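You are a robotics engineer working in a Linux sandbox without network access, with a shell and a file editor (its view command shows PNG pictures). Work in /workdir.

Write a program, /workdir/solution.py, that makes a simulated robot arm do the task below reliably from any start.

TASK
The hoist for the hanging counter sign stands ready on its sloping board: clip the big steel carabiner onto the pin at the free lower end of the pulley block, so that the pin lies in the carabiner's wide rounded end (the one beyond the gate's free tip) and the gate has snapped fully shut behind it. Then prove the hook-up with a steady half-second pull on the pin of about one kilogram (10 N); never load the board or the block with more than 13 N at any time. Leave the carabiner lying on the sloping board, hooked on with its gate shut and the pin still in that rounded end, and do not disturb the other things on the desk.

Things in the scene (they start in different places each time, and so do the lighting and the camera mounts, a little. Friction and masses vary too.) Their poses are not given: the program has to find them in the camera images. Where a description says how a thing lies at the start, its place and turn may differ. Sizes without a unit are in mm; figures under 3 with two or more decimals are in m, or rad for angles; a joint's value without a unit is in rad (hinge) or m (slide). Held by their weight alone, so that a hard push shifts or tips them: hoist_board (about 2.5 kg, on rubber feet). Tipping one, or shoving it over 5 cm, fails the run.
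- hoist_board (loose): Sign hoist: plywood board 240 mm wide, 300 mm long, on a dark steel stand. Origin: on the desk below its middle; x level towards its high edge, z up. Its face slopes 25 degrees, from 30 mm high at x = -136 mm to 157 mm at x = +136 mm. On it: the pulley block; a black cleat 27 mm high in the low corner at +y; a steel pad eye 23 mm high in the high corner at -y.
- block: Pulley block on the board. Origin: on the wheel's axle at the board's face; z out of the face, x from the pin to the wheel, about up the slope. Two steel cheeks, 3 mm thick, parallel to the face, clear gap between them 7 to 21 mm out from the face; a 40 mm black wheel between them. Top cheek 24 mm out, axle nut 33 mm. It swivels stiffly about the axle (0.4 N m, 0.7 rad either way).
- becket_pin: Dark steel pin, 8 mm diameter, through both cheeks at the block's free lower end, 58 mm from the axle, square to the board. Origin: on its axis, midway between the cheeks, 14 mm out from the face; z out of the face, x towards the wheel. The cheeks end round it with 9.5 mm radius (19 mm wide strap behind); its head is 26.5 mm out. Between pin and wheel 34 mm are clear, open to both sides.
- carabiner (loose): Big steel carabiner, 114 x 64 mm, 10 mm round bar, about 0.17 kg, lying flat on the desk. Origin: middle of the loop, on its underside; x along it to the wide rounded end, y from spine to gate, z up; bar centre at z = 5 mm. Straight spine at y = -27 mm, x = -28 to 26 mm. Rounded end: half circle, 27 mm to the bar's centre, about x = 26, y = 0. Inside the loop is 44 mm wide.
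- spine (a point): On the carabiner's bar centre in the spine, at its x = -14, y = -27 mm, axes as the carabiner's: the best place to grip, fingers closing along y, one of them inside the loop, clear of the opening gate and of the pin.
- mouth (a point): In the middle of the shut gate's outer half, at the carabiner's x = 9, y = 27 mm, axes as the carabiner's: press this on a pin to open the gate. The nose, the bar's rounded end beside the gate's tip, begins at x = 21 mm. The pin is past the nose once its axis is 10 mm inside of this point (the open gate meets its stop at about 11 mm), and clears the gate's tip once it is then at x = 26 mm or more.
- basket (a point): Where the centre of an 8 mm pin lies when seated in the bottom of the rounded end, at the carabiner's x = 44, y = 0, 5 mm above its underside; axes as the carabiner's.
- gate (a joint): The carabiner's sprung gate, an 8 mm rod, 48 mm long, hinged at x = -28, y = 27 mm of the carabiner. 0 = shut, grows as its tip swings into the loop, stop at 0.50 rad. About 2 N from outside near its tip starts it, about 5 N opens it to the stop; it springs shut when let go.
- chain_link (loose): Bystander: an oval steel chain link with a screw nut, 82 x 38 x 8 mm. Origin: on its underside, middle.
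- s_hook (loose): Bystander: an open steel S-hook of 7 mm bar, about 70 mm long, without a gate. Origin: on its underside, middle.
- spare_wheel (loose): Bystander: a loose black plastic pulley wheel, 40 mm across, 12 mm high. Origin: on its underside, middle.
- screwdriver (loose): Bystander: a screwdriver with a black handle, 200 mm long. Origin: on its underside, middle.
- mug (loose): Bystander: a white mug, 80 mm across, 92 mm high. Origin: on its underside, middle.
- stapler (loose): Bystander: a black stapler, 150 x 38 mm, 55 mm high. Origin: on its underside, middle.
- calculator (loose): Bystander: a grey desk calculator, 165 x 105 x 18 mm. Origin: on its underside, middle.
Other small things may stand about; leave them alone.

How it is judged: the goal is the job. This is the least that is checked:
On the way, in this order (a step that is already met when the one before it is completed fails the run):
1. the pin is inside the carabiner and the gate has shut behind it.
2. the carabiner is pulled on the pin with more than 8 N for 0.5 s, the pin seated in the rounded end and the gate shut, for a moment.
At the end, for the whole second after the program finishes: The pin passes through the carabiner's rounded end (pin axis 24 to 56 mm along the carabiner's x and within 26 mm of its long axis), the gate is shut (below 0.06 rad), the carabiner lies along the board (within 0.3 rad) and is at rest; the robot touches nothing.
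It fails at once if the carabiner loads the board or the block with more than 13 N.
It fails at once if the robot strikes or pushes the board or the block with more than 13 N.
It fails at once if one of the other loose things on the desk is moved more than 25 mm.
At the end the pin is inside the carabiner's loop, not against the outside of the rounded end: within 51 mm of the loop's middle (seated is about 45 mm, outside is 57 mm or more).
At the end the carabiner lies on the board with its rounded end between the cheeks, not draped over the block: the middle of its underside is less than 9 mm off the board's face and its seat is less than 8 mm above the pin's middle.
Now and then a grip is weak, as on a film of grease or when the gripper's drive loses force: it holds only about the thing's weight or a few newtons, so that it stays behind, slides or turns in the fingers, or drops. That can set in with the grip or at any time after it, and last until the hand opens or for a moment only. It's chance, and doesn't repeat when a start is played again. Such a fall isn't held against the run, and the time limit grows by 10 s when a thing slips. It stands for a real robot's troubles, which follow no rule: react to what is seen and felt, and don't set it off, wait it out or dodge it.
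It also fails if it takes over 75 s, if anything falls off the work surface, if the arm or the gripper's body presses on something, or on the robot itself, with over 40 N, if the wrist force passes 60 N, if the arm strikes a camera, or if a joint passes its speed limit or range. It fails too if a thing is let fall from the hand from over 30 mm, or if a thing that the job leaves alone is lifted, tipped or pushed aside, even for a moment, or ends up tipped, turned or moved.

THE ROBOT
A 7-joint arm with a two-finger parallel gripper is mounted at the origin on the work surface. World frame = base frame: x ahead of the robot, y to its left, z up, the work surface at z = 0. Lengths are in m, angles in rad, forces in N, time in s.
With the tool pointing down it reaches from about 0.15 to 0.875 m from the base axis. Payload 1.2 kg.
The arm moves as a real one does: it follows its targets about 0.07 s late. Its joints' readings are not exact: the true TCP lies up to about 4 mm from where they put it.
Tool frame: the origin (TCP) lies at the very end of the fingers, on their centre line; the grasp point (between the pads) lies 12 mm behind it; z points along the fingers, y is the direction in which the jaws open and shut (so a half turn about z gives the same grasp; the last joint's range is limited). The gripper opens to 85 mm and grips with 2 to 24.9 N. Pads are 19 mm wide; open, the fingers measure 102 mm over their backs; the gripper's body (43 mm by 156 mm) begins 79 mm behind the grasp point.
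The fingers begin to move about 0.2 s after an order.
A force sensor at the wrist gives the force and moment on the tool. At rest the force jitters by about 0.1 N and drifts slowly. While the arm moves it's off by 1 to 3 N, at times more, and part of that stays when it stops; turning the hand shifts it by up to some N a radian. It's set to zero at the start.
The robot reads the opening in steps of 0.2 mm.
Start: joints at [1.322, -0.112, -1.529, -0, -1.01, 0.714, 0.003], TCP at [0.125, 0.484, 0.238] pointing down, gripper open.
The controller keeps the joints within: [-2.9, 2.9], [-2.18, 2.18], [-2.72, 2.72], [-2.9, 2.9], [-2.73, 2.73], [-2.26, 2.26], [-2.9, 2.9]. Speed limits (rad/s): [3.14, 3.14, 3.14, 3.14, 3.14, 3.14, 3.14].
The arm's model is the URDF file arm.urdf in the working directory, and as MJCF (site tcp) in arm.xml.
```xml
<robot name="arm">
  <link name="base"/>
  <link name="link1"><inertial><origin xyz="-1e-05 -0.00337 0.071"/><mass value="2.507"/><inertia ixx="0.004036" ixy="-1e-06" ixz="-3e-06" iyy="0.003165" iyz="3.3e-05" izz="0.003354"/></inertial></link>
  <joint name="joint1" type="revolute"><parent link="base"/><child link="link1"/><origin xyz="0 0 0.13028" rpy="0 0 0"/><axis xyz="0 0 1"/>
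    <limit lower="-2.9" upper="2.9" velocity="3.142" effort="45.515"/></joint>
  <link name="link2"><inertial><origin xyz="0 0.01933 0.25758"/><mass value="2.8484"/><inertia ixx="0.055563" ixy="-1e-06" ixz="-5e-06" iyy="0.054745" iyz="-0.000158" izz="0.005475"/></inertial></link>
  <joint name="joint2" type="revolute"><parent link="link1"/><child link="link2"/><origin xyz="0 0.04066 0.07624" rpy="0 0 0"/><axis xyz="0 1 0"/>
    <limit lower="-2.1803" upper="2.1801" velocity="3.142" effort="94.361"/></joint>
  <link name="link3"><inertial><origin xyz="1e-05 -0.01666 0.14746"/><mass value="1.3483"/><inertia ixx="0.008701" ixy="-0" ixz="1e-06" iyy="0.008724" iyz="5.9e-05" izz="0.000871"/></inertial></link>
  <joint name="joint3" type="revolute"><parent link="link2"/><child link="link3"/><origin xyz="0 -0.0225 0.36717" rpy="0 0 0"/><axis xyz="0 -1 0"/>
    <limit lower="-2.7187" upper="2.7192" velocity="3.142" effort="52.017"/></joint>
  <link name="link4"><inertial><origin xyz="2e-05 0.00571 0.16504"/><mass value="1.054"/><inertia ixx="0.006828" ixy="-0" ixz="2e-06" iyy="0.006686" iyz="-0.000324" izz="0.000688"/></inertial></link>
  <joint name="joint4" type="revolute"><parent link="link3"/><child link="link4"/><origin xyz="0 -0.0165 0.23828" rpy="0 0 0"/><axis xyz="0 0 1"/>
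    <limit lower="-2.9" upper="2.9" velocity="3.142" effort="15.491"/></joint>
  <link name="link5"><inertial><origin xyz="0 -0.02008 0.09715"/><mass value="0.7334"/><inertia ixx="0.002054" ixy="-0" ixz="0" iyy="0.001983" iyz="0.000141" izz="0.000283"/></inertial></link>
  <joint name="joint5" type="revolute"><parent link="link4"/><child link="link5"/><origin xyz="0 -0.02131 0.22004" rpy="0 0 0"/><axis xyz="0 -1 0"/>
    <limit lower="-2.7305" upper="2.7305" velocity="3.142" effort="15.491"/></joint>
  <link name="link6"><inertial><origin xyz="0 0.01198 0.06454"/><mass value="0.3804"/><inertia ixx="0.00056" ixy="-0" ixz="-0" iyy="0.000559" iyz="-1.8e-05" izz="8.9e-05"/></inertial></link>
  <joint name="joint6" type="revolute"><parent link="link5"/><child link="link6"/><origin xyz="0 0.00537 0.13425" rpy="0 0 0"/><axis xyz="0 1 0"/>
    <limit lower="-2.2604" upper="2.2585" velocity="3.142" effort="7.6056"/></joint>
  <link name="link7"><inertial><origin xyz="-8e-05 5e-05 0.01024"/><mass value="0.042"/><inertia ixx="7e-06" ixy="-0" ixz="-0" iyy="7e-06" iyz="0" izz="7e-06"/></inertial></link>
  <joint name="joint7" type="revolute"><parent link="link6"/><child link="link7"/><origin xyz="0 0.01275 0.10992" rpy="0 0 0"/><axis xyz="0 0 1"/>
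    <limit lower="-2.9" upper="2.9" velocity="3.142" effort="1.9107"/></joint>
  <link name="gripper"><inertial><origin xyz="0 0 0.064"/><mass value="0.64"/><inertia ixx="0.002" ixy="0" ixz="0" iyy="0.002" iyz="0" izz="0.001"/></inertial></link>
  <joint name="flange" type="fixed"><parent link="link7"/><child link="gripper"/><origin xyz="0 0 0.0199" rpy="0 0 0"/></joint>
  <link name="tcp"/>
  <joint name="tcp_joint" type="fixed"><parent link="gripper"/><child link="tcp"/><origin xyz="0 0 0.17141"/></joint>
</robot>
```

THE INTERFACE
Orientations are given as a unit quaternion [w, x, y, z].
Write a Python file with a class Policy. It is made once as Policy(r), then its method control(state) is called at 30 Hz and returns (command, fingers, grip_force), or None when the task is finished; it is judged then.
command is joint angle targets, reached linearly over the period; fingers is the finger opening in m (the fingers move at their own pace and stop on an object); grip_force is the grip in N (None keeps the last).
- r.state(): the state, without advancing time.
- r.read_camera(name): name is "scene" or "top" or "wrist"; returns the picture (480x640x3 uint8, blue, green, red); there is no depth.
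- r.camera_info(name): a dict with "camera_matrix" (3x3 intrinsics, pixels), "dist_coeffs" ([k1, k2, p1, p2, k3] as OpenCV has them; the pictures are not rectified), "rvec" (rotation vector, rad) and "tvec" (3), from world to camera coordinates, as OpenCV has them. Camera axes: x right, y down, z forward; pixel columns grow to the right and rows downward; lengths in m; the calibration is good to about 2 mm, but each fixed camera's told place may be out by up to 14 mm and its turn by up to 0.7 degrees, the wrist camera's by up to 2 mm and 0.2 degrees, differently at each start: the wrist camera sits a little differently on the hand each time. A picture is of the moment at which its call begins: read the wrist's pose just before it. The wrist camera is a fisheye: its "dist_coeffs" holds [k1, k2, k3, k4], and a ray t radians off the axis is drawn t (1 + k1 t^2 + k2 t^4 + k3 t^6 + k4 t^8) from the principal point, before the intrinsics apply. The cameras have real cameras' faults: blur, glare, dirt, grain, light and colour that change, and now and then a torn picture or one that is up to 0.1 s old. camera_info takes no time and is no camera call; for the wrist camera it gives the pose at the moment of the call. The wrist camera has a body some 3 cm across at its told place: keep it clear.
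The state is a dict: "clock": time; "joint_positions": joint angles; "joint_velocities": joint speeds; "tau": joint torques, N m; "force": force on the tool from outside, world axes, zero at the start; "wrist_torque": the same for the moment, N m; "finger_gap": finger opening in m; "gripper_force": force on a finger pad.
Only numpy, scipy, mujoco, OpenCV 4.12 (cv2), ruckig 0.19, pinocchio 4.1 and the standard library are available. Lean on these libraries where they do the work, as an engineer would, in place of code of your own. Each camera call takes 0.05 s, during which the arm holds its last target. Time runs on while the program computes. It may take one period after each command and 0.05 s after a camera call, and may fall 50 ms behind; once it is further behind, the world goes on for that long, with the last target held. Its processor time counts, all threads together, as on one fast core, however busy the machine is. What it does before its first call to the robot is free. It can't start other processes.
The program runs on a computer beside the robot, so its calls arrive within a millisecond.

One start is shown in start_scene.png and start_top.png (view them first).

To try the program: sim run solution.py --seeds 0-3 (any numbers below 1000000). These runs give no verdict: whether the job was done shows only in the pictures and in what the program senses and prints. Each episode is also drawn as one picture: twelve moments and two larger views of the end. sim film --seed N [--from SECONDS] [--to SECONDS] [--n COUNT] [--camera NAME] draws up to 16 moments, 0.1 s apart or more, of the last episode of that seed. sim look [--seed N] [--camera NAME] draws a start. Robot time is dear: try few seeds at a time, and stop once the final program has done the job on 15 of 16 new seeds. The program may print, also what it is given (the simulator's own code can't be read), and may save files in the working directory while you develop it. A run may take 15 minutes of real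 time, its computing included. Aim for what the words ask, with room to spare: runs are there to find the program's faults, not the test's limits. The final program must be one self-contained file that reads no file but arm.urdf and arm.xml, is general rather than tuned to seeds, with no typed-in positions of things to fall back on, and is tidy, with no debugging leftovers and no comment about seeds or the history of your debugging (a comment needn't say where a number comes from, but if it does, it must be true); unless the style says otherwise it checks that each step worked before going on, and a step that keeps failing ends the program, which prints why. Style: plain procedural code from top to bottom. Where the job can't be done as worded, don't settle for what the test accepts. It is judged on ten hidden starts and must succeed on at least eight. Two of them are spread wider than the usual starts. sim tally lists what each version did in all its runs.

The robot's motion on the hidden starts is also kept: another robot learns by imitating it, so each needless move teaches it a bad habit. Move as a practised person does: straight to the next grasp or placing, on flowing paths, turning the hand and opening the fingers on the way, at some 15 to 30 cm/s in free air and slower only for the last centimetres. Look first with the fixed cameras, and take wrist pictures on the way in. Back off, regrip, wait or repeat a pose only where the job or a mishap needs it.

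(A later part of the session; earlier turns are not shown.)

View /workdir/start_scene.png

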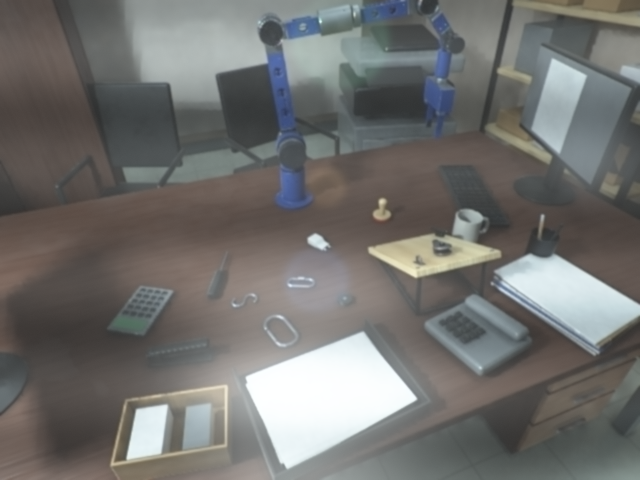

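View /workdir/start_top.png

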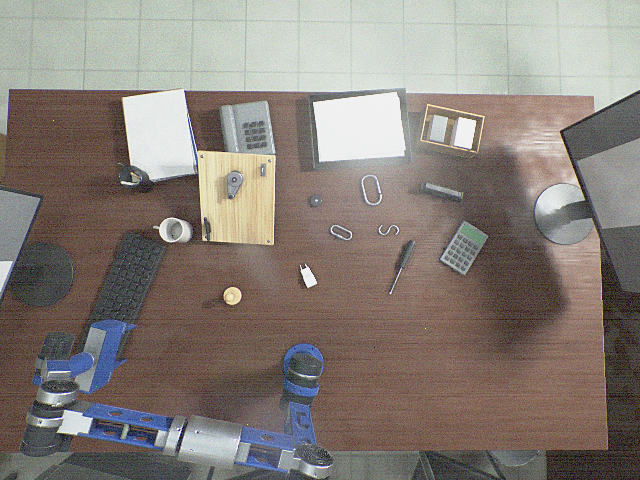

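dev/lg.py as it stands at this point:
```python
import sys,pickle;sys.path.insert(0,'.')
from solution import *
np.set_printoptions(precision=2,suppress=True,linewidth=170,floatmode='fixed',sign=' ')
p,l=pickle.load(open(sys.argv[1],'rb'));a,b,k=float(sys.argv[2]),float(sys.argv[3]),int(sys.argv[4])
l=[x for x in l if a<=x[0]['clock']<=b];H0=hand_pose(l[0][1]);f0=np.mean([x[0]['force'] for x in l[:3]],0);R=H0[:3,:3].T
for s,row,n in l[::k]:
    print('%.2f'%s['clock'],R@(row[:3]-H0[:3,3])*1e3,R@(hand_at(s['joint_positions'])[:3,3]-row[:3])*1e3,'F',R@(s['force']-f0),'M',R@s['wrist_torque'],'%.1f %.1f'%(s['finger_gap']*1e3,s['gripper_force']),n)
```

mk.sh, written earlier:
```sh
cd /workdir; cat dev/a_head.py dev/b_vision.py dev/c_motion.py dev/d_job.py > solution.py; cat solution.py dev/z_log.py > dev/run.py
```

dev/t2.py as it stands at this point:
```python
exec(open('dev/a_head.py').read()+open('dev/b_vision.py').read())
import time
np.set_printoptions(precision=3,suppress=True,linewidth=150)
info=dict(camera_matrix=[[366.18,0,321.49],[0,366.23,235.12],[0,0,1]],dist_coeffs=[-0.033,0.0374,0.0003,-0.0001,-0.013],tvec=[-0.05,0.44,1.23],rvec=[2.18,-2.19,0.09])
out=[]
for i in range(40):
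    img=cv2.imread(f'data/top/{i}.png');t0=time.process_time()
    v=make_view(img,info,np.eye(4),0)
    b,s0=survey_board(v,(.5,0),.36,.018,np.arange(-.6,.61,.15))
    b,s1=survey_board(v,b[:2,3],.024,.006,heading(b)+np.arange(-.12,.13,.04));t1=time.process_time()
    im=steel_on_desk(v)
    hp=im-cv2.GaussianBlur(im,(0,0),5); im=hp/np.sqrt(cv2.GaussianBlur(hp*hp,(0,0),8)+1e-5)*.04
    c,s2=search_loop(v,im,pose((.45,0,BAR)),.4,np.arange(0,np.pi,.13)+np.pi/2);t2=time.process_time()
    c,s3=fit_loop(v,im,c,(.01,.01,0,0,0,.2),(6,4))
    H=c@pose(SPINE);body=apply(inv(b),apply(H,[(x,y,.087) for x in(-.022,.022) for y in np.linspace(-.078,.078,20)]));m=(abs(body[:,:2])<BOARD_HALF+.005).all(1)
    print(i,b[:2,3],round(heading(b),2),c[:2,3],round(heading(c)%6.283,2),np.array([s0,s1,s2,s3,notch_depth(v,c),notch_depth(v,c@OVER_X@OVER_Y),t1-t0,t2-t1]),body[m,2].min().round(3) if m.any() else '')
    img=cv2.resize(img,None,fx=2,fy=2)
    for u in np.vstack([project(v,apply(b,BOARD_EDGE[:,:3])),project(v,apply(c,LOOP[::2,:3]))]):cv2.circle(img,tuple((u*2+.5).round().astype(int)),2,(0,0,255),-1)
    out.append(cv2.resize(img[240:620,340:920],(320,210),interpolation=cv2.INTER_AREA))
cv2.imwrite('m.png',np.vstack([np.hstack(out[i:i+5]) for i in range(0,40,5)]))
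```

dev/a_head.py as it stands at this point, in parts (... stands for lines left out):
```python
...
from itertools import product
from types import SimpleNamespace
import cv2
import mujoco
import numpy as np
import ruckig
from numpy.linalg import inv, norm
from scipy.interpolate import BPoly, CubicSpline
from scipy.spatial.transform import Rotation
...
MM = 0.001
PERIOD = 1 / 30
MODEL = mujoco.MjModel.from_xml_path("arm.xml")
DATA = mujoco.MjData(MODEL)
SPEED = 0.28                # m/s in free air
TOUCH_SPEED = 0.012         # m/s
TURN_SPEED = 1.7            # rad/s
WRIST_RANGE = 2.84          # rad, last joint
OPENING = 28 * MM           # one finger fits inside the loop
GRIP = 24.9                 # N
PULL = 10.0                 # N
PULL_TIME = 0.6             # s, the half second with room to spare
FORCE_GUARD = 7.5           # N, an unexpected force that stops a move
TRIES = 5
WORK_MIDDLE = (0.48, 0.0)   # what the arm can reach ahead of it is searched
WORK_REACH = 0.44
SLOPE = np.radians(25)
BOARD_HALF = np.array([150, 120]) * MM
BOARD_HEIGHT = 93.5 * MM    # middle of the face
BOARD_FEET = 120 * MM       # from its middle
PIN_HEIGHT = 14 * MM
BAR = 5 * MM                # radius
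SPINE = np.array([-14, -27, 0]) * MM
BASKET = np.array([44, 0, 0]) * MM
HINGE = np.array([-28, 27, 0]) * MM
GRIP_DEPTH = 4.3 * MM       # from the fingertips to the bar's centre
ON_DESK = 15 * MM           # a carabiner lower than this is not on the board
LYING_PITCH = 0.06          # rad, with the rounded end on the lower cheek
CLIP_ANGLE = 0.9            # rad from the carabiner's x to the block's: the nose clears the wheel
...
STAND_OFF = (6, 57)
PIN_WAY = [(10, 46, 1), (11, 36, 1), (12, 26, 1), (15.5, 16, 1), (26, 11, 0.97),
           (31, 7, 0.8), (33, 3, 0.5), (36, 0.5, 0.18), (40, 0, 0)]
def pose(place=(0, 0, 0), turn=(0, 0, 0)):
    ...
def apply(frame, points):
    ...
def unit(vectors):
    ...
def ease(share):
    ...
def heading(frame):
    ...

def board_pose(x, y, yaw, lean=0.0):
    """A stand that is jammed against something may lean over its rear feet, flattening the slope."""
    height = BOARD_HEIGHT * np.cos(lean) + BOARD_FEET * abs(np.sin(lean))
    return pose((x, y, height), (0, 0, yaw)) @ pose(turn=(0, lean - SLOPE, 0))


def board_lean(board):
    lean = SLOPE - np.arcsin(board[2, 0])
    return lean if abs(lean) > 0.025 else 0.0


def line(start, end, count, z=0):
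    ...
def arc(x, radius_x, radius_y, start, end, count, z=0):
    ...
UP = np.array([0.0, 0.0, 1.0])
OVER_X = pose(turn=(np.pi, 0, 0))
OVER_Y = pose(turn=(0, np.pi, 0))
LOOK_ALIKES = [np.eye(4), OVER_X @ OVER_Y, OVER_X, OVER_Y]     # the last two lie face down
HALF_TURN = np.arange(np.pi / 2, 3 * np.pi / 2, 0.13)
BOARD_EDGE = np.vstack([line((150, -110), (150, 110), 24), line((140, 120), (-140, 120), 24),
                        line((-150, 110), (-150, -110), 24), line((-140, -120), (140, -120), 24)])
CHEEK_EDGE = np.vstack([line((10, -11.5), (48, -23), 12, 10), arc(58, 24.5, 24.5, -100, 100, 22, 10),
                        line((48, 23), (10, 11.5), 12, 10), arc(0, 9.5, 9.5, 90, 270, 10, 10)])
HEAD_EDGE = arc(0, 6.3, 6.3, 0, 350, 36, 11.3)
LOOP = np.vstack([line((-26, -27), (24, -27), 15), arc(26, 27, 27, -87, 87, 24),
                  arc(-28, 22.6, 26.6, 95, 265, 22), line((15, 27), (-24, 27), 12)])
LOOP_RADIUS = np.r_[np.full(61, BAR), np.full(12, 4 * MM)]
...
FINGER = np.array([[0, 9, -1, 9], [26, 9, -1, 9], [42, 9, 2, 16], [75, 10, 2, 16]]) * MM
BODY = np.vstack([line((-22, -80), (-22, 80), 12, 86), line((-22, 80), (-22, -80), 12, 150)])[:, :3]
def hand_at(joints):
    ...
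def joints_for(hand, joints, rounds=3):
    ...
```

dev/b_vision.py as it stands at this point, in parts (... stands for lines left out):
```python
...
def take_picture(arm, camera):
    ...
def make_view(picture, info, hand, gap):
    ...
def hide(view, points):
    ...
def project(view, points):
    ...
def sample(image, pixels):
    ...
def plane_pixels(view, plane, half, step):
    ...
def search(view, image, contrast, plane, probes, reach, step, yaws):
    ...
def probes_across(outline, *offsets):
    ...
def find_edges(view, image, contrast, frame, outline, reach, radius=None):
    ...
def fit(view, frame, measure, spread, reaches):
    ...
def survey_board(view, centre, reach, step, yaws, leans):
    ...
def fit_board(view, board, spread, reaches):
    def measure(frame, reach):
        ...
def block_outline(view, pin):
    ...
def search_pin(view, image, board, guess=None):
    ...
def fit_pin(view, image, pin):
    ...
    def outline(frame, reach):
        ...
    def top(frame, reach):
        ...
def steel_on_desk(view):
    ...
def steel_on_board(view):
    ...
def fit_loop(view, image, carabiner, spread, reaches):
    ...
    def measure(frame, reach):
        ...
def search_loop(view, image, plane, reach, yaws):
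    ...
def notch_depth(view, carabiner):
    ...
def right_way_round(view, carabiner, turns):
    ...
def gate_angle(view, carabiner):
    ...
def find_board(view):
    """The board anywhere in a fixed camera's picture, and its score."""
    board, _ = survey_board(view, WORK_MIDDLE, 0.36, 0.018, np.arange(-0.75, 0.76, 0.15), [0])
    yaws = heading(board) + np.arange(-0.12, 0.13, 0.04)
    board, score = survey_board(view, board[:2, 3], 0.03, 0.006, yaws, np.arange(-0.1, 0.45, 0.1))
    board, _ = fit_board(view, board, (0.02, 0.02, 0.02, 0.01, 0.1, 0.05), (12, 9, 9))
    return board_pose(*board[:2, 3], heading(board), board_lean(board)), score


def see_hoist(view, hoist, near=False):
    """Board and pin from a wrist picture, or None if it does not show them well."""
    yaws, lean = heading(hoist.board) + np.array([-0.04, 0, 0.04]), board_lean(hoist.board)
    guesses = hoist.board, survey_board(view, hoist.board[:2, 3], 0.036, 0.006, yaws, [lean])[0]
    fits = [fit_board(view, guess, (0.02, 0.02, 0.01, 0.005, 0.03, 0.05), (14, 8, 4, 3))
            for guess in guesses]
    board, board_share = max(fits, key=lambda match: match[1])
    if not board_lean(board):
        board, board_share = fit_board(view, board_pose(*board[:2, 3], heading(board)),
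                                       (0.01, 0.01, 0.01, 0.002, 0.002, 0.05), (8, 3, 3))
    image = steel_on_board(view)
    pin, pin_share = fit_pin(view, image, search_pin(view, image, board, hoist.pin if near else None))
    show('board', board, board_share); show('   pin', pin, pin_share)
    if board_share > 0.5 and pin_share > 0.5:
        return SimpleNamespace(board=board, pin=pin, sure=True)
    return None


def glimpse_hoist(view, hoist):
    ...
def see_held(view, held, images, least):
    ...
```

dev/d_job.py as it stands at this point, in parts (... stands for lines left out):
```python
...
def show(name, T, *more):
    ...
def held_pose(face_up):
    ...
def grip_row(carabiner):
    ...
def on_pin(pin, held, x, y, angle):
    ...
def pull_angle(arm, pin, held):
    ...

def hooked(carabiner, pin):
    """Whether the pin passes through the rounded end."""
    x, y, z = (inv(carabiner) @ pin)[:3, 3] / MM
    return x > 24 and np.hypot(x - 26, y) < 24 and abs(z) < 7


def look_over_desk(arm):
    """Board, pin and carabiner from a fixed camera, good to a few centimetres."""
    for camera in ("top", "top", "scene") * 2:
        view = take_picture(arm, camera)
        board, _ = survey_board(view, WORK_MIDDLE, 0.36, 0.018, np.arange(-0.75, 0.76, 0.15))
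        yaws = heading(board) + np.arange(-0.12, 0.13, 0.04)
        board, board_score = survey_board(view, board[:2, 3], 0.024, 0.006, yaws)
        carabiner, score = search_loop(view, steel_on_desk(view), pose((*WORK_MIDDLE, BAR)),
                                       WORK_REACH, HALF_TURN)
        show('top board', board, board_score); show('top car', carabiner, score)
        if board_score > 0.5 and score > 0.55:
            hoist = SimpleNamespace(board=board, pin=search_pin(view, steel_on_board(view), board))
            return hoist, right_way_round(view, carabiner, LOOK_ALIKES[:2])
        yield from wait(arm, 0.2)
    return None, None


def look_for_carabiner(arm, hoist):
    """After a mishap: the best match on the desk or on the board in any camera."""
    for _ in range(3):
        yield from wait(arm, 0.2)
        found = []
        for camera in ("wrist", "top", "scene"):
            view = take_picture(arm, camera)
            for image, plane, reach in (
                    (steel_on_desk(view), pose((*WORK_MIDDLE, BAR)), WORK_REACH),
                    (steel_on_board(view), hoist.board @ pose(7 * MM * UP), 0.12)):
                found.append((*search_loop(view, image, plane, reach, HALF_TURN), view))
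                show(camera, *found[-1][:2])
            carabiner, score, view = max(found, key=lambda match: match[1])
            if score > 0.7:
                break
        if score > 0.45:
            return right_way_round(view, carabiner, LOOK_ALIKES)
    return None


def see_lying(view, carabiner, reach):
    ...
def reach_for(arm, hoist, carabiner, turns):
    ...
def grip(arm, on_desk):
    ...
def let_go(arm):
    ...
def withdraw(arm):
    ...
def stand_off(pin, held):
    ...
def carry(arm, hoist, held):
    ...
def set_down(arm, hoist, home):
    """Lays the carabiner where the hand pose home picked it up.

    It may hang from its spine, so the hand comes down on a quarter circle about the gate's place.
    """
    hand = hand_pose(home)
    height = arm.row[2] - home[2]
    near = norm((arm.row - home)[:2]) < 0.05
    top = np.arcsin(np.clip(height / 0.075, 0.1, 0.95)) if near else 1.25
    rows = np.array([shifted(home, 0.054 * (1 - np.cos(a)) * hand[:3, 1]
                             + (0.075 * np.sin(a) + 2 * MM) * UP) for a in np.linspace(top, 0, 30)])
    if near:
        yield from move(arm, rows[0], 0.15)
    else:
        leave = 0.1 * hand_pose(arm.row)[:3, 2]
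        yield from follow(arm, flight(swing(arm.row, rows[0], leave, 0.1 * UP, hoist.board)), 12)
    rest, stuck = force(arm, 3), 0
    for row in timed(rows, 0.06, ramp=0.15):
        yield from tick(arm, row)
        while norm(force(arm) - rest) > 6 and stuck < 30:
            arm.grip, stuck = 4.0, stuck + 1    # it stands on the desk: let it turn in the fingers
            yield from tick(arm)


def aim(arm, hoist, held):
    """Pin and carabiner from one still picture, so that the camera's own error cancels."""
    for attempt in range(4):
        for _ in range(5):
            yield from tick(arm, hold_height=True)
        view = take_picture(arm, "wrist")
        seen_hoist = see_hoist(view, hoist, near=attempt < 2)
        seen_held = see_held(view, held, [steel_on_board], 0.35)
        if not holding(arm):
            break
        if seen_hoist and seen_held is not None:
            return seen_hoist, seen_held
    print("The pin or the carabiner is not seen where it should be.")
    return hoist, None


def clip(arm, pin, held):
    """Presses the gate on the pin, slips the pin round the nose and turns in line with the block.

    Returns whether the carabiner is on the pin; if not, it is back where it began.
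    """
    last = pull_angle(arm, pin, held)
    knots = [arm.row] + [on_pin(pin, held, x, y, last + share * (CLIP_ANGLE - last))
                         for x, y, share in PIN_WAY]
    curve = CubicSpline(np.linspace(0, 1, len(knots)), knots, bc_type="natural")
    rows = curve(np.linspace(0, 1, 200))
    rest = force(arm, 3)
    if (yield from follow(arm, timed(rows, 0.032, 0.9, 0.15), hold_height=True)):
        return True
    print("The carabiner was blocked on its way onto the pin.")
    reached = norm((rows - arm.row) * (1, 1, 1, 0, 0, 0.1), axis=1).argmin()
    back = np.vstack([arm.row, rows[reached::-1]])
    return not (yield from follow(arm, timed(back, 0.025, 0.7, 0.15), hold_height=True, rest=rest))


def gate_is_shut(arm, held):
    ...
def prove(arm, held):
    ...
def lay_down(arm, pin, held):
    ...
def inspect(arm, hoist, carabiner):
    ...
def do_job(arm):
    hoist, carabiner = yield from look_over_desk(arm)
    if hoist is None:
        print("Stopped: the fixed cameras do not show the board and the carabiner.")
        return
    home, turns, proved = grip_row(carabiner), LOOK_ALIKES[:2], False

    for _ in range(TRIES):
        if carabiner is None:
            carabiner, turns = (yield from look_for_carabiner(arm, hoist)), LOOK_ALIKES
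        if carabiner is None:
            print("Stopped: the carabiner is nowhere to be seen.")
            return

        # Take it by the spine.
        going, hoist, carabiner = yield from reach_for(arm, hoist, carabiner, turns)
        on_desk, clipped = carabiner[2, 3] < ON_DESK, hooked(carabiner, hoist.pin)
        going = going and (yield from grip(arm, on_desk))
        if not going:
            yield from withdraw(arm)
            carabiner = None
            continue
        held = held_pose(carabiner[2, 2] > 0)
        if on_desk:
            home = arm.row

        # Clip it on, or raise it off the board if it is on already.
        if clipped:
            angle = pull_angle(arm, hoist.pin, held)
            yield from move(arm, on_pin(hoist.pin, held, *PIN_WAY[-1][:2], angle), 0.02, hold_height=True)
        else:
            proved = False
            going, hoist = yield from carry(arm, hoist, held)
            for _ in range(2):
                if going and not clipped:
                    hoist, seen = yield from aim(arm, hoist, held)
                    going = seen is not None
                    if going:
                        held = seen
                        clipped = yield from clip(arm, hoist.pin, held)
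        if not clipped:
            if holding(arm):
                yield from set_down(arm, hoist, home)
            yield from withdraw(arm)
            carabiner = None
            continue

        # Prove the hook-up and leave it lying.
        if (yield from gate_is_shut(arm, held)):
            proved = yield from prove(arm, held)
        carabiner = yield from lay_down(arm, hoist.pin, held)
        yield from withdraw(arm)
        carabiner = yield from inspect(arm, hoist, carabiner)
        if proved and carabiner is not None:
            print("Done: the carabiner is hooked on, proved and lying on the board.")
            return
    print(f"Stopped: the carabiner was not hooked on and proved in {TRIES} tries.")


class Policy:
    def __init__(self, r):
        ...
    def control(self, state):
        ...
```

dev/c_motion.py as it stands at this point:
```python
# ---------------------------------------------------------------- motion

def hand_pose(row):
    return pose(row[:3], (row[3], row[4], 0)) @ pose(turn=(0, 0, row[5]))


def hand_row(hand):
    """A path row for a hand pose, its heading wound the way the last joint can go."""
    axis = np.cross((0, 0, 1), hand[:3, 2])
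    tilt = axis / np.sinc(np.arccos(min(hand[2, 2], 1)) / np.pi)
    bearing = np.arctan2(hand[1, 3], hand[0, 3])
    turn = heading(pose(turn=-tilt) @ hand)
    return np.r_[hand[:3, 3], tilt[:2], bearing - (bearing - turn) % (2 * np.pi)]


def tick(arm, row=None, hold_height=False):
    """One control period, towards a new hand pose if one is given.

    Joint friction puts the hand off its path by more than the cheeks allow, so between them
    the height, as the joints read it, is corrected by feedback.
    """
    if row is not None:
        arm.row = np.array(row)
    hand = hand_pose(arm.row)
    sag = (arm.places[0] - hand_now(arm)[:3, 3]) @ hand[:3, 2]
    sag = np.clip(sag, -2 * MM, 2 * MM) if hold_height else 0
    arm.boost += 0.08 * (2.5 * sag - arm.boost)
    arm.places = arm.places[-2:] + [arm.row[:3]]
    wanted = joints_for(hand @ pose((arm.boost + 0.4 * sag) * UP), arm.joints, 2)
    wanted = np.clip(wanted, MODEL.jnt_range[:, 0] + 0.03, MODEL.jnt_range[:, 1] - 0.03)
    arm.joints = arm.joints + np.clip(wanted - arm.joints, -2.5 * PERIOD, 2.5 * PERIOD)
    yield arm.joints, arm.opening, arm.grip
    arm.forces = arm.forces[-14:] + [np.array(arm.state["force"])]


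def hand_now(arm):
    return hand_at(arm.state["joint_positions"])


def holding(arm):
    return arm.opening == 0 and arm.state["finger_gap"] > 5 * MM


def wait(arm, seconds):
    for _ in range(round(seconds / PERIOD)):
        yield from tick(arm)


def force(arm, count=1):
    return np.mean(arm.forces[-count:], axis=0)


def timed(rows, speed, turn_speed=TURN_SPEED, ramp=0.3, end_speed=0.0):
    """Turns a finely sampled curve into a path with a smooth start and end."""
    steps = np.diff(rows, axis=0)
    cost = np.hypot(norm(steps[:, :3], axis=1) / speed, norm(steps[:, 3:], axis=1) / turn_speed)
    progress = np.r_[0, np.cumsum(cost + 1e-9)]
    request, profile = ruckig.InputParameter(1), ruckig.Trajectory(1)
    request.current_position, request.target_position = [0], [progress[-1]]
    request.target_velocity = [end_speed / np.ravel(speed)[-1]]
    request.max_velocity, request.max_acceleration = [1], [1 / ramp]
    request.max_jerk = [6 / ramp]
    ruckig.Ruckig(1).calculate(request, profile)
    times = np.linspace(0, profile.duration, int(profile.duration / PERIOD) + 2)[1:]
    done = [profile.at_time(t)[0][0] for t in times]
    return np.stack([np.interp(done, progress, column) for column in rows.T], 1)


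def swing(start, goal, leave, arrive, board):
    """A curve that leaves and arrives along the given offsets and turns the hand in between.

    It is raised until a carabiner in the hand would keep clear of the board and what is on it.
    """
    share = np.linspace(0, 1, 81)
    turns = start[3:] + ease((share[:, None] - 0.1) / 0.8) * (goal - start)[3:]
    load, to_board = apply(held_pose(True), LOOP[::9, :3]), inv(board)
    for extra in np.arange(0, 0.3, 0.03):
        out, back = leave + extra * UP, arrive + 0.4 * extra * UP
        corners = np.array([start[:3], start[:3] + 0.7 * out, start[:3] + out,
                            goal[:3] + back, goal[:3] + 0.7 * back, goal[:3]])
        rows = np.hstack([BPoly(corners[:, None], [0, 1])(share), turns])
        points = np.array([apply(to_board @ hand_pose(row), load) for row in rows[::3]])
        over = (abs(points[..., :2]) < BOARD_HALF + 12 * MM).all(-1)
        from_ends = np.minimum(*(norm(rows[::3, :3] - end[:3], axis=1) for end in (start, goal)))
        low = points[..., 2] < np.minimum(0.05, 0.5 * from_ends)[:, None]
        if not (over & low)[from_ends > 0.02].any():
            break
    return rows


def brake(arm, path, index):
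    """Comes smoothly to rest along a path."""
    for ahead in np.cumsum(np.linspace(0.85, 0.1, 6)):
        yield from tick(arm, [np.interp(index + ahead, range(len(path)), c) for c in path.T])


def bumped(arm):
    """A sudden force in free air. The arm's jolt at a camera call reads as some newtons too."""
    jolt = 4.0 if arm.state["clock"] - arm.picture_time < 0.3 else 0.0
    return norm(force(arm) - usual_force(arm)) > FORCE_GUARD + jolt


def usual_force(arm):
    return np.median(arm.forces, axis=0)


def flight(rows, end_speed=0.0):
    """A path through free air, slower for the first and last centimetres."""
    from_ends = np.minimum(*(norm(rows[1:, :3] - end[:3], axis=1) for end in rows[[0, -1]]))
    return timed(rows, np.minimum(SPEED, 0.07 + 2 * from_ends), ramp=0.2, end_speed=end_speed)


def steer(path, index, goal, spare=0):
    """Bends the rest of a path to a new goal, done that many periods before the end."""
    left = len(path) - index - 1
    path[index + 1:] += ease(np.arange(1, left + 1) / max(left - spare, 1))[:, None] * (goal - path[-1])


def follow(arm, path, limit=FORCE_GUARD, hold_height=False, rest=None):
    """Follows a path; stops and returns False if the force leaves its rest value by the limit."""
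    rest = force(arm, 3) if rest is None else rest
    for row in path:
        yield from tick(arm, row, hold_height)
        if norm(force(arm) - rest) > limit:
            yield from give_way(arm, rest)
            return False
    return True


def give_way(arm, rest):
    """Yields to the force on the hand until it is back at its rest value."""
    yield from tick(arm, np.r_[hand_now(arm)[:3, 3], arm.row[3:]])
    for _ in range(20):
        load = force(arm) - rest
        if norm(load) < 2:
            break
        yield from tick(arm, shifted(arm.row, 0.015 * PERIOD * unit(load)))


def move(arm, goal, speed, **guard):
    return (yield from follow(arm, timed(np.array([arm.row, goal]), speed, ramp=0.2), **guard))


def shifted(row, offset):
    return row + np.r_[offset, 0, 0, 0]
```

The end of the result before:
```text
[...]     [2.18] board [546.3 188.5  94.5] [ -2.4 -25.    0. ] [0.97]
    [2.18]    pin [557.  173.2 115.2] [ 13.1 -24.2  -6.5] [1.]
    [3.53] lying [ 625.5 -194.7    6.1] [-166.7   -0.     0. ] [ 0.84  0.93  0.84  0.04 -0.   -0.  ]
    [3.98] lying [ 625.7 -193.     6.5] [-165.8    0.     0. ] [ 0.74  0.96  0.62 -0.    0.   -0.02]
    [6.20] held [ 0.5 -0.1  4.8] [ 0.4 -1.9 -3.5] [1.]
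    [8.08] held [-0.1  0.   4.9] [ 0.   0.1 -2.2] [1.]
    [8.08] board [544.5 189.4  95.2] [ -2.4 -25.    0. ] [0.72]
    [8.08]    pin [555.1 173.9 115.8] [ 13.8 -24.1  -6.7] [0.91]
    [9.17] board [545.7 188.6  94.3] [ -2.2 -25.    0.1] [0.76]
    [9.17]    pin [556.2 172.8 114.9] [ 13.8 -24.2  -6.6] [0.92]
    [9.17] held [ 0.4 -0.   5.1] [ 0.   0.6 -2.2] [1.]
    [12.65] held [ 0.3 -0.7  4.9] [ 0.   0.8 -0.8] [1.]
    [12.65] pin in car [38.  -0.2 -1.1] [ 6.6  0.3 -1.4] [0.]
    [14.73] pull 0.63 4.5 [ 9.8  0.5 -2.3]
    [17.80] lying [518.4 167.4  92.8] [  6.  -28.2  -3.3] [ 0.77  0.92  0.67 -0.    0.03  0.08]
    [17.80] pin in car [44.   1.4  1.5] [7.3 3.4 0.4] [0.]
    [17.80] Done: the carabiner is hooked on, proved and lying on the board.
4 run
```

```bash
cd /workdir; python3 - <<'E'
exec(open('dev/ed.py').read())
sub('dev/a_head.py',("def board_lean","def line",'''def board_lean(board, least=0.025):
    lean = SLOPE - np.arcsin(board[2, 0])
    return lean if abs(lean) > least else 0.0


'''))
sub('dev/b_vision.py',("heading(board), board_lean(board)), score","heading(board), board_lean(board, 0.06)), score"),
("    yaws, lean = heading(hoist.board)","    fits = ",'''    yaws = heading(hoist.board) + np.array([-0.04, 0, 0.04])
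    guesses = [hoist.board] + [survey_board(view, hoist.board[:2, 3], 0.036, 0.006, yaws, [lean])[0]
                               for lean in {0.0, board_lean(hoist.board)}]
'''),
("board_share > 0.5 and","board_share > (0.65 if board_lean(board) else 0.5) and"))
sub('dev/d_job.py',("def look_over_desk","def look_for_c",'''def look_over_desk(arm):
    """Board, pin and carabiner from a fixed camera, once two pictures show the board at rest."""
    for camera in ("top", "top", "top", "scene") * 2:
        view = take_picture(arm, camera)
        before, _ = find_board(view)
        carabiner, score = search_loop(view, steel_on_desk(view), pose((*WORK_MIDDLE, BAR)),
                                       WORK_REACH, HALF_TURN)
        carabiner = right_way_round(view, carabiner, LOOK_ALIKES[:2])
        if board_lean(before):
            yield from wait(arm, 0.7)
        view = take_picture(arm, camera)
        board, board_score = find_board(view)
        show('top board', before);show('top board', board, board_score); show('top car', carabiner, score)
        moved = norm(apply(board - before, BOARD_EDGE[:, :3]), axis=1).max()
        if board_score > 0.5 and score > 0.55 and moved < 12 * MM:
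            pin = search_pin(view, steel_on_board(view), board)
            return SimpleNamespace(board=board, pin=pin, sure=False), carabiner
    return None, None


'''))
E
sh dev/mk.sh; cat > dev/inj.sh <<'E'
# name phase ticks-into-phase duration(ticks, until opened) force seed
cd /workdir; cp dev/run.py dev/inj_$1.py; cat >> dev/inj_$1.py <<X
def _inj(s,st,c):
    s.k=getattr(s,'k',0)
    if '$2' in s.names or s.k: s.k+=1
    if s.k>$3 and c[1]>0: s.k=10**6
    if s.k==$3: print('INJECT')
    return (c[0],c[1],$5) if $3<=s.k<$3+$4 else c
Policy.inject=_inj
X
sim run dev/inj_$1.py --seeds $6 > o_$1.txt
E
sh dev/inj.sh a carry 45 999 2 7; sh dev/inj.sh b clip 8 999 2 4; sh dev/inj.sh c prove 25 999 3 5; sh dev/inj.sh d clip 45 999 2 6; for k in a b c d; do grep -v -e 'top car' -e '] board' -e '1 run' o_$k.txt | cut -c1-120; done
```

```text
seed 7: ran (26.52 s, 0.7 s of it while the program computed)
  peaks (forces smoothed over 0.04 s; joint_speed as a share of its limit): {'wrist_N': 10.16, 'joint_speed': 0.48}
  printed:
    [0.00] data/r18401195.pkl
    [1.04] top board [592.2 185.  122.2] [-0.7 -9.5  0. ] []
    [1.04] top board [531.4 199.1  93.5] [ -5.6 -25.   -0. ] [0.98]
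    [1.04] top board [532.  199.7  93.5] [ -5.7 -25.    0. ] []
    [1.04] top board [531.9 199.6  93.5] [ -5.6 -25.    0. ] [0.98]
    [3.18]    pin [542.9 205.1 113.3] [ -6.1 -25.    0. ] [1.]
    [4.13] lying [ 516.5 -107.7    5.9] [-137.8   -0.     0. ] [ 0.76  1.    0.73  0.02 -0.   -0.01]
    [4.58] lying [ 516.7 -106.4    6.5] [-137.9   -0.     0. ] [ 0.76  1.    0.64  0.   -0.01 -0.02]
    [6.87] held [ 0.4 -0.4  4.7] [-0.3  1.8 -4.7] [1.]
    [7.88] INJECT
    [8.02] held [-3.   0.2  4.6] [ 0.2 -1.6 -3.4] [0.19]
    [8.02] held [3.9 0.4 4.8] [ 0.  -0.3 -3.2] [0.02]
    [8.10] The carabiner slipped in the fingers.
    [10.07] wrist [357.  66.   5.] [134.7   0.    0. ] [0.94]
    [10.07] wrist [446.6 294.7  56.5] [-178.6   24.8    3.2] [0.26]
    [11.47] lying [355.   69.4   5.4] [ -44.5   -0.  -180. ] [0.8  1.   0.15 0.   0.01 0.01]
    [12.35] lying [351.5  74.   -1.2] [ -49.6   -0.  -180. ] [ 0.63  1.    0.51  0.01 -0.01  0.15]
    [14.63] held [-4.7 -1.3  4.2] [-179.6    3.  -177.5] [1.]
    [16.05] held [-4.5 -1.3  4.7] [-179.1    3.2 -176.8] [0.88]
    [16.05]    pin [536.3 207.9 111. ] [ -3.  -25.   -1.1] [0.46]
    [17.07]    pin [542.1 207.4 112.8] [ -5.4 -25.   -0.3] [0.98]
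    [17.07] held [-4.7 -1.4  3.9] [-179.6    2.4 -177.5] [1.]
    [20.78] held [-3.1 -1.1  4.1] [-179.6    1.1 -178.4] [0.63]
    [20.78] pin in car [40.4 -3.1  1.8] [  -0.4   -1.3 -179.1] [0.]
    [22.40] pull 0.63 3.7 [-10.    2.1  -2.4]
    [25.17] lying [505.1 212.   90.8] [ -5.  -28.4 179.5] [ 0.8   0.85  0.37  0.    0.01 -0.02]
    [25.17] pin in car [43.2  1.5 -1.5] [  0.4  -3.4 180. ] [0.]
    [25.17] Done: the carabiner is hooked on, proved and lying on the board.
seed 7 drawn, picture: /workdir/pics/film_33_7.png
seed 4: ran (31.55 s, 0.55 s of it while the program computed)
  peaks (forces smoothed over 0.04 s; joint_speed as a share of its limit): {'wrist_N': 10.11, 'joint_speed': 0.38}
  printed:
    [0.00] data/r18475804.pkl
    [0.00] top board [512.9 109.6  93.5] [ -9.4 -25.    0. ] []
    [0.00] top board [512.9 109.6  93.5] [ -9.4 -25.    0. ] [0.99]
    [2.42]    pin [526.6  99.7 111.9] [ -0.3 -24.8  -3.7] [0.91]
    [3.30] lying [ 453.3 -152.6    2.9] [-170.3    0.    -0. ] [ 0.91  1.    0.69  0.01 -0.   -0.  ]
    [3.75] lying [ 453.9 -151.     4.2] [-170.   -0.   -0.] [ 0.76  1.    0.67  0.   -0.02 -0.01]
    [6.00] held [ 0.2 -0.2  4.7] [ 0.4 -1.8 -4.6] [1.]
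    [7.38] held [-0.4 -1.   4.5] [-0.3  1.8 -3.6] [0.94]
    [7.38]    pin [526.8 101.8 112.1] [  0.3 -24.8  -3.6] [0.83]
    [8.53]    pin [528.  100.2 111.8] [  1.  -24.7  -4.2] [0.81]
    [8.53] held [ 0.4 -0.7  3. ] [ 0.1  0.3 -1. ] [1.]
    [8.82] INJECT
    [12.18] held [1.5 0.  3.1] [ -0.3   0.8 -20.1] [-0.22]
    [12.37] held [ 0.7 -0.4  3. ] [ -0.3   0.8 -19.3] [-0.26]
    [12.55] held [ 0.7 -0.7  3. ] [ -0.3   0.8 -19.3] [-0.25]
    [12.55] The carabiner has slipped or its gate is not shut.
    [14.60] lying [483.7 117.7  84.7] [ -8.6 -28.4   0.4] [0.06 0.05 0.   0.   0.   0.  ]
    [14.78] lying [481.7 118.   83.6] [ -8.4 -28.4   0.3] [0.05 0.06 0.   0.   0.   0.  ]
    [14.97] lying [481.6 118.   83.6] [ -8.7 -28.4   0.4] [ 0.07  0.06 -0.    0.   -0.    0.  ]
    [15.22] wrist [300.  87.   5.] [157.   0.   0.] [0.93]
    [15.22] wrist [593.9  41.5 138.6] [170.4  25.   -0.3] [0.13]
    [16.60] lying [296.2  88.1   4.7] [-21.9  -0.   -0. ] [ 0.93  1.    0.51  0.01  0.   -0.  ]
    [17.05] lying [295.9  87.9   3.7] [-22.1  -0.   -0. ] [ 0.75  1.    0.15  0.01 -0.    0.  ]
    [19.30] held [-0.5 -1.3  4.1] [-0.1  1.4 -2.3] [1.]
    [20.25] held [ 0.2 -0.6  4.6] [ 0.2 -0.8 -3.8] [0.87]
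    [20.25]    pin [527.9 103.6 111.7] [ -3.3 -24.9  -2.3] [0.99]
    [21.23]    pin [528.8 103.9 111.8] [ -3.4 -24.9  -2.3] [0.96]
    [21.23] held [ 0.6 -0.6  2.8] [ 0.   0.2 -1. ] [1.]
    [24.95] held [ 0.2 -1.   2.8] [-0.   1.  -0.5] [1.]
    [24.95] pin in car [37.4  0.6  0.9] [-0.  -0.6 -0.6] [0.]
    [27.20] pull 0.63 5.5 [ 9.9  0.5 -1.8]
    [30.20] lying [490.5 105.   89.6] [ -3.9 -28.3  -2.1] [0.78 0.91 0.61 0.02 0.03 0.02]
    [30.20] pin in car [44.2  1.4  1.5] [0.6 3.4 0. ] [0.]
    [30.20] Done: the carabiner is hooked on, proved and lying on the board.
seed 4 drawn, picture: /workdir/pics/film_34_4.png
seed 5: ran (27.23 s, 0.25 s of it while the program computed)
  peaks (forces smoothed over 0.04 s; joint_speed as a share of its limit): {'wrist_N': 9.76, 'joint_speed': 0.42}
  printed:
    [0.00] data/r18566602.pkl
    [0.00] top board [491.6 238.8  93.5] [-11.9 -25.    0. ] []
    [0.00] top board [491.7 238.9  93.5] [-11.8 -25.    0. ] [0.97]
    [1.92]    pin [498.7 225.8 113.4] [  8.8 -23.6  -8.4] [0.98]
    [3.63] lying [ 531.6 -279.1    4.1] [-148.1    0.    -0. ] [ 0.93  1.    0.42  0.02 -0.02  0.01]
    [4.08] lying [ 532.3 -279.1    3.1] [-148.3    0.    -0. ] [ 0.73  0.98  0.59  0.03 -0.   -0.01]
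    [6.37] held [ 0.3 -0.   4.6] [ 0.  -0.1 -2.8] [1.]
    [8.38] held [-0.1 -0.4  4.4] [-0.   1.1 -1.7] [1.]
    [8.38]    pin [497.3 228.1 114.2] [  7.  -23.9  -7.6] [0.77]
    [9.43]    pin [499.2 227.3 113.1] [  7.3 -23.8  -7.7] [0.94]
    [9.43] held [-1.2 -0.6  2.8] [ -0.3   1.7 -13.2] [1.]
    [13.18] held [-1.5 -0.2  2.8] [ -0.5   2.8 -14.5] [1.]
    [13.18] pin in car [38.3 -0.9  0.9] [-0.3 -0.8  1.2] [-0.04]
    [14.03] INJECT
    [14.97] pull 0.0 12.8 [ 7.8  1.3 -0.8]
    [14.97] The carabiner did not hold the pull.
    [18.17] lying [460.2 226.4  91.3] [  7.4 -27.3  -7.7] [ 0.77  0.89  0.56  0.    0.02 -0.  ]
    [18.17] pin in car [44.5 -4.3  1. ] [0.4 3.4 0. ] [0.02]
    [18.25] lying [460.3 226.5  91.3] [  7.5 -27.3  -7.8] [ 0.78  0.86  0.56 -0.    0.01 -0.03]
    [20.87] held [-1.2 -0.3  3. ] [-0.   0.8 -1.9] [1.]
    [20.87] pin in car [43.6  0.3  2.2] [-0.2 -1.1  2.1] [0.]
    [22.95] pull 0.63 5.7 [ 9.9  0.3 -2.2]
    [25.88] lying [460.  221.7  91.1] [  7.1 -27.3  -7.6] [ 0.8   0.9   0.68  0.03  0.03 -0.02]
    [25.88] pin in car [45.3  0.5  1.5] [0.6 3.4 0. ] [0.]
    [25.88] Done: the carabiner is hooked on, proved and lying on the board.
seed 5 drawn, picture: /workdir/pics/film_35_5.png
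seed 6: ran (25.18 s, 0.23 s of it while the program computed)
  peaks (forces smoothed over 0.04 s; joint_speed as a share of its limit): {'wrist_N': 9.79, 'joint_speed': 0.29}
  printed:
    [0.00] data/r18652421.pkl
    [0.00] top board [493.5 178.7  93.5] [ -1.4 -25.    0. ] []
    [0.00] top board [493.4 178.8  93.5] [ -1.5 -25.    0. ] [0.96]
    [2.10]    pin [509.7 202.1 115.6] [-20.6 -23.9   7.6] [0.75]
    [3.22] lying [ 420.7 -177.1    5.6] [-160.7   -0.     0. ] [ 0.77  1.    0.57  0.   -0.02 -0.02]
    [3.63] lying [ 421.  -176.1    6.3] [-160.4   -0.     0. ] [0.8  1.   0.56 0.01 0.01 0.03]
    [5.92] held [0.2 0.5 4.6] [ 0.  -0.  -0.8] [1.]
    [7.57] held [ 0.2 -0.2  4.5] [0.  0.5 0.4] [1.]
    [7.57]    pin [508.7 205.1 115.6] [-20.3 -23.8   7.7] [0.77]
    [8.62]    pin [509.  204.4 115.2] [-19.9 -23.9   7.5] [0.95]
    [8.62] held [0.4 0.5 5.5] [ 0.  -1.1 -1.1] [0.97]
    [10.13] INJECT
    [12.30] held [-4.5 -0.   5.5] [  0.5  -1.9 -10.4] [-0.18]
    [12.48] held [-1.3 -0.1  5.3] [ 0.1 -0.7 -8.3] [-0.31]
    [12.67] held [-1.  -0.9  5. ] [ 0.5 -3.7 -9.9] [1.]
    [12.67] pin in car [40.7 -3.3  0.2] [-0.6  3.   8.3] [-0.02]
    [13.75] pull 0.0 11.5 [6.7 2.2 0.2]
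    [13.75] The carabiner did not hold the pull.
    [16.58] lying [472.8 216.7  94.1] [-19.9 -27.4   7.5] [ 0.75  0.93  0.37  0.    0.   -0.  ]
    [16.58] pin in car [43.6  0.9  1.1] [-0.4  3.4  0. ] [0.02]
    [16.67] lying [472.9 216.6  94.1] [-19.8 -27.4   7.4] [0.76 0.94 0.41 0.02 0.01 0.01]
    [19.15] held [-0.3 -0.2  5.3] [ 0.  -0.4 -2.8] [1.]
    [19.15] pin in car [42.8  1.3  1.6] [-0.3  0.1  3. ] [0.]
    [21.03] pull 0.63 4.9 [ 9.8 -0.3 -2.4]
    [23.83] lying [473.3 218.   93.8] [-21.3 -27.2   8.1] [ 0.74  0.92  0.31  0.02 -0.   -0.01]
    [23.83] pin in car [43.8  0.5  1.5] [0.8 3.4 0. ] [0.]
    [23.83] Done: the carabiner is hooked on, proved and lying on the board.
seed 6 drawn, picture: /workdir/pics/film_36_6.png
```

```bash
cd /workdir; python3 dev/lg.py data/r18566602.pkl 19.0 21.5 3 | cut -c1-140; python3 - <<'E'
exec(open('dev/ed.py').read())
sub('dev/c_motion.py',("def follow","def give_way",'''def follow(arm, path, limit=FORCE_GUARD, hold_height=False, rest=None):
    """Follows a path; stops with False if the load drops or the force changes by the limit."""
    rest, loaded = force(arm, 3) if rest is None else rest, holding(arm)
    for index, row in enumerate(path):
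        yield from tick(arm, row, hold_height)
        if norm(force(arm) - rest) > limit:
            yield from give_way(arm, rest)
            return False
        if loaded and not holding(arm):
            yield from brake(arm, path, index)
            return False
    return True


'''))
sub('dev/d_job.py',('''    print("The carabiner was blocked''','''    if not holding(arm):
        print("The carabiner slipped out of the fingers.")
        return False
    print("The carabiner was blocked'''),
("    return not (yield from follow(arm, timed(back, 0.025, 0.7, 0.15), hold_height=True, rest=rest))\n","    free = yield from follow(arm, timed(back, 0.025, 0.7, 0.15), hold_height=True, rest=rest)\n    return holding(arm) and not free\n"),
("Returns whether the carabiner is on the pin; if not, it is back where it began.","Returns whether the carabiner is held on the pin. If blocked, it backs out, unless the gate\n    has already shut behind the pin."),
('''    if near:
        yield from move(arm, rows[0], 0.15)
    else:
        leave = 0.1 * hand_pose(arm.row)[:3, 2]
        yield from follow(arm, flight(swing(arm.row, rows[0], leave, 0.1 * UP, hoist.board, 0.1)), 10)
''','''    leave = 0.1 * hand_pose(arm.row)[:3, 2]
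    way = (np.linspace(arm.row, rows[0], 20) if near
           else swing(arm.row, rows[0], leave, 0.1 * UP, hoist.board, room=0.1))
    if not (yield from follow(arm, flight(way), limit=10)):
        return False
'''),
('''            yield from tick(arm)


def aim''','''            yield from tick(arm)
    return True


def aim'''),
('Lays the carabiner where the hand pose home picked it up.','Lays the carabiner where the hand pose home picked it up; returns whether it got there.'),
('''            if holding(arm):
                yield from set_down(arm, hoist, home)
''','''            if holding(arm) and not (yield from set_down(arm, hoist, home)) and holding(arm):
                print("Stopped: the carabiner is caught on something and cannot be set down.")
                return
'''),
("            yield from move(arm, on_pin(hoist.pin, held, *PIN_WAY[-1][:2], angle), 0.02, hold_height=True)\n","            yield from move(arm, on_pin(hoist.pin, held, 38, 0, angle), 0.015, hold_height=True)\n"))
E
sh dev/mk.sh; sh dev/inj.sh a carry 48 5 4.5 8; cp dev/run.py dev/inj_e.py; cat >> dev/inj_e.py <<'E'
_clip=clip;_n=[0]
def clip(arm,pin,held):
    _n[0]+=1
    return (yield from _clip(arm,pin@pose((-.008,.010,0)) if _n[0]==1 else pin,held))
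E
sim run dev/inj_e.py --seeds 9 > o_e.txt;  for k in a e; do grep -v -e 'top ' -e '] board' -e '1 run' o_$k.txt | cut -c1-120; done
```

```text
19.00 [ 0.00  0.00  0.00] [ 7.71 -1.41 15.54] F [-0.09 -0.39 -0.38] M [-0.14  0.36  0.14] 28.0 0.0 reach_for
19.10 [ -2.14   1.15 -11.28] [  6.37   2.42  15.01] F [ 0.13 -0.90 -0.24] M [-0.13  0.34  0.13] 28.0 0.0 reach_for
19.20 [ -2.83   1.39 -20.69] [  4.71   3.57  12.93] F [ 0.25 -0.12  0.11] M [-0.07  0.37  0.12] 28.0 0.0 reach_for
19.30 [ -2.93   1.32 -26.94] [ 2.88  3.22  9.01] F [ 0.29 -0.55 -0.23] M [-0.09  0.36  0.11] 28.0 0.0 reach_for
19.40 [ -2.93   1.26 -29.67] [ 1.50  1.78  4.42] F [-0.09 -0.53  0.47] M [-0.08  0.37  0.12] 28.0 0.0 reach_for
19.50 [ -2.93   1.24 -30.56] [ 1.30 -0.41  1.50] F [-0.25 -0.49 -0.23] M [-0.07  0.36  0.11] 28.0 0.0 grip
19.60 [ -2.93   1.24 -30.56] [ 1.06 -1.84  0.05] F [-0.06 -0.34 -0.01] M [-0.07  0.36  0.11] 28.0 0.0 grip
19.70 [ -2.93   1.24 -30.56] [ 1.08 -0.99  0.10] F [ 0.24 -0.31  0.11] M [-0.07  0.35  0.11] 28.0 0.0 grip
19.80 [ -2.93   1.24 -30.56] [ 0.80 -0.73  0.08] F [ 0.76 -0.36  0.34] M [-0.07  0.34  0.10] 19.9 0.0 grip
19.90 [ -2.93   1.24 -30.56] [ 0.69 -0.20  0.12] F [ 0.71 -0.89 -0.41] M [-0.11  0.28  0.12] 9.2 24.9 grip
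20.00 [ -2.91   1.22 -30.54] [ 0.49  0.20  0.09] F [ 0.54 -0.51 -0.19] M [-0.09  0.31  0.11] 9.2 24.9 move/follow
20.10 [ -2.71   0.99 -30.30] [ 0.29  0.42 -0.26] F [ 0.45 -0.69  0.64] M [-0.11  0.28  0.12] 9.2 24.9 move/follow
20.20 [ -2.09   0.27 -29.58] [-0.47  1.21 -1.38] F [ 1.72 -0.94  2.45] M [-0.12  0.01  0.08] 9.2 24.9 move/follow
20.30 [ -1.16  -0.81 -28.49] [-1.40  2.16 -1.94] F [ 1.25 -0.31 -0.44] M [-0.09  0.05  0.10] 9.2 24.9 move/follow
20.40 [ -0.19  -1.94 -27.35] [-2.23  2.11 -1.55] F [ 1.38 -0.00 -0.93] M [-0.01  0.13  0.13] 9.2 24.9 move/follow
20.50 [  0.56  -2.81 -26.48] [-3.13  1.11 -0.77] F [ 1.16  0.02 -1.03] M [-0.03  0.18  0.11] 9.2 24.9 move/follow
20.60 [  0.89  -3.19 -26.10] [-3.33  0.02 -0.57] F [-0.27 -0.01 -0.66] M [-0.02  0.40  0.14] 9.2 24.9 move/follow
20.70 [  0.93  -3.24 -26.04] [-2.88 -0.38 -0.14] F [-0.69 -0.56 -1.08] M [-0.06  0.46  0.13] 9.2 24.9 move/follow
20.80 [  0.93  -3.24 -26.04] [-2.30 -0.27  0.15] F [-0.72 -0.31 -1.01] M [-0.06  0.47  0.14] 9.2 24.9 check_clip/wait
20.95 [ -0.06  -3.24 -25.97] [-1.13 -0.05  0.15] F [-0.60 -0.50 -1.08] M [-0.08  0.49  0.13] 9.2 24.9 prove
21.05 [ -1.56  -3.25 -25.86] [ 0.63  0.15  0.09] F [-0.72 -0.34 -1.25] M [-0.07  0.48  0.14] 9.2 24.9 prove
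21.15 [ -3.06  -3.25 -25.74] [ 3.17  0.38  0.78] F [-0.12 -0.70 -1.24] M [-0.07  0.46  0.13] 9.2 24.9 prove
21.25 [ -4.55  -3.25 -25.63] [ 3.29  0.05  0.15] F [ 0.11 -0.39 -1.21] M [-0.08  0.47  0.13] 9.2 24.9 prove
21.35 [ -6.05  -3.26 -25.52] [ 3.17 -0.14 -0.32] F [ 0.26  0.25 -1.41] M [-0.05  0.35  0.10] 9.2 24.9 prove
21.45 [ -7.54  -3.26 -25.41] [ 4.52 -0.24 -0.02] F [ 1.50  0.13 -2.17] M [ 0.01  0.15  0.11] 9.2 24.9 prove
seed 8: ran (30.5 s, 0.5 s of it while the program computed)
  peaks (forces smoothed over 0.04 s; joint_speed as a share of its limit): {'wrist_N': 10.05, 'joint_speed': 0.36}
  printed:
    [0.00] data/r18777047.pkl
    [2.33]    pin [550.5 196.9 114.5] [  7.  -25.   -0.4] [0.54]
    [3.24] lying [ 439.  -128.2    5.1] [-177.2    0.     0. ] [ 0.93  1.    0.75 -0.01 -0.01 -0.01]
    [3.69] lying [ 439.6 -126.2    6.2] [-176.2    0.     0. ] [ 0.69  1.    0.15 -0.    0.   -0.01]
    [5.97] held [ 0.6 -1.   4.2] [ 0.  -0.5 -1.4] [1.]
    [7.09] INJECT
    [7.22] held [ 0.4 -1.1  4.1] [ -0.8   3.6 -16.8] [1.]
    [7.71] held [-4.7  0.2  4.5] [ 0.  -0.2 -2.1] [0.25]
    [7.71] held [-0.9 -0.   4.5] [  0.1  -0.5 -14.3] [-0.05]
    [7.71]    pin [549.3 201.2 114. ] [  3.5 -25.    1.5] [1.]
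    [7.83] held [-4.   0.3  4.5] [ 0.1 -0.3 -9.6] [0.27]
    [7.83] held [-1.7  0.7  4.8] [ -0.1   0.5 -10.9] [0.03]
    [7.83] The carabiner slipped in the fingers.
    [14.47] wrist [ 438. -126.    5.] [-173.2    0.     0. ] [0.82]
    [14.47] wrist [509.3  72.6  80.4] [170.   24.   -7.1] [0.18]
    [14.77] lying [ 438.8 -124.6    5.3] [-176.4   -0.    -0. ] [ 0.83  1.    0.74  0.01 -0.02  0.01]
    [17.48] held [ 0.1 -0.9  4.3] [ 0.1 -0.5 -1.6] [1.]
    [19.17] held [ 0.2 -0.9  4.6] [ 0.2 -0.8 -1.2] [1.]
    [19.17]    pin [549.6 200.8 113.9] [  4.1 -25.    1.2] [1.]
    [20.25]    pin [550.7 200.3 113.5] [  3.4 -25.    1.5] [0.95]
    [20.25] held [ 0.2 -0.8  4.5] [ 0.  -0.3 -1. ] [1.]
    [23.97] held [-0.  -1.5  4.3] [ 0.   0.1 -0.7] [1.]
    [23.97] pin in car [37.1  1.   0.7] [-0.  -0.1 -0.3] [0.]
    [26.15] pull 0.63 3.6 [ 9.7  0.9 -2.1]
    [29.15] lying [513.8 197.2  91.7] [  1.9 -28.4   2.2] [ 0.75  0.93  0.6   0.01 -0.01  0.02]
    [29.15] pin in car [42.9  1.9  1.6] [1.2 3.4 0. ] [0.]
    [29.15] Done: the carabiner is hooked on, proved and lying on the board.
seed 8 drawn, picture: /workdir/pics/film_37_8.png
seed 9: ran (23.06 s, 0.24 s of it while the program computed)
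  peaks (forces smoothed over 0.04 s; joint_speed as a share of its limit): {'wrist_N': 9.84, 'joint_speed': 0.35}
  printed:
    [0.00] data/r18861960.pkl
    [2.38]    pin [539.2 119.2 114.3] [  5.2 -24.9  -1.8] [0.95]
    [3.52] lying [ 475.1 -275.4    5.6] [-148.3    0.     0. ] [ 0.75  1.    0.57  0.02 -0.   -0.02]
    [3.98] lying [ 475.3 -274.5    6. ] [-148.5    0.     0. ] [0.79 0.97 0.51 0.   0.01 0.01]
    [6.26] held [-0.   0.   4.4] [-0.1  0.8 -6.4] [0.95]
    [7.94] held [-0.3 -0.1  4.3] [-0.1  0.8 -5.5] [1.]
    [7.94]    pin [538.5 121.9 114.8] [  4.  -25.   -0.9] [0.74]
    [8.99]    pin [539.9 121.4 114.2] [  2.9 -25.   -0.7] [0.98]
    [8.99] held [-0.7 -0.5  4.7] [-0.1  1.2 -5.2] [0.93]
    [11.11] The carabiner was blocked on its way onto the pin.
    [12.97]    pin [539.8 121.3 114.1] [  3.2 -25.   -0.8] [0.97]
    [12.97] held [-0.7 -0.7  4.6] [-0.1  1.2 -4.6] [0.96]
    [16.36] held [-0.8 -0.   4.7] [-0.2  1.8 -5.4] [0.68]
    [16.36] pin in car [38.4 -1.4  0.5] [10.2 -0.4  0.6] [0.]
    [18.61] pull 0.63 6.7 [ 9.9  0.2 -2.4]
    [21.71] lying [501.  127.6  91.5] [ -9.  -28.1   4.3] [ 0.58  0.8   0.48  0.01 -0.01  0.03]
    [21.71] pin in car [45.4 -0.   1.4] [10.8  3.4  0.6] [0.]
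    [21.71] Done: the carabiner is hooked on, proved and lying on the board.
seed 9 drawn, picture: /workdir/pics/film_38_9.png
```

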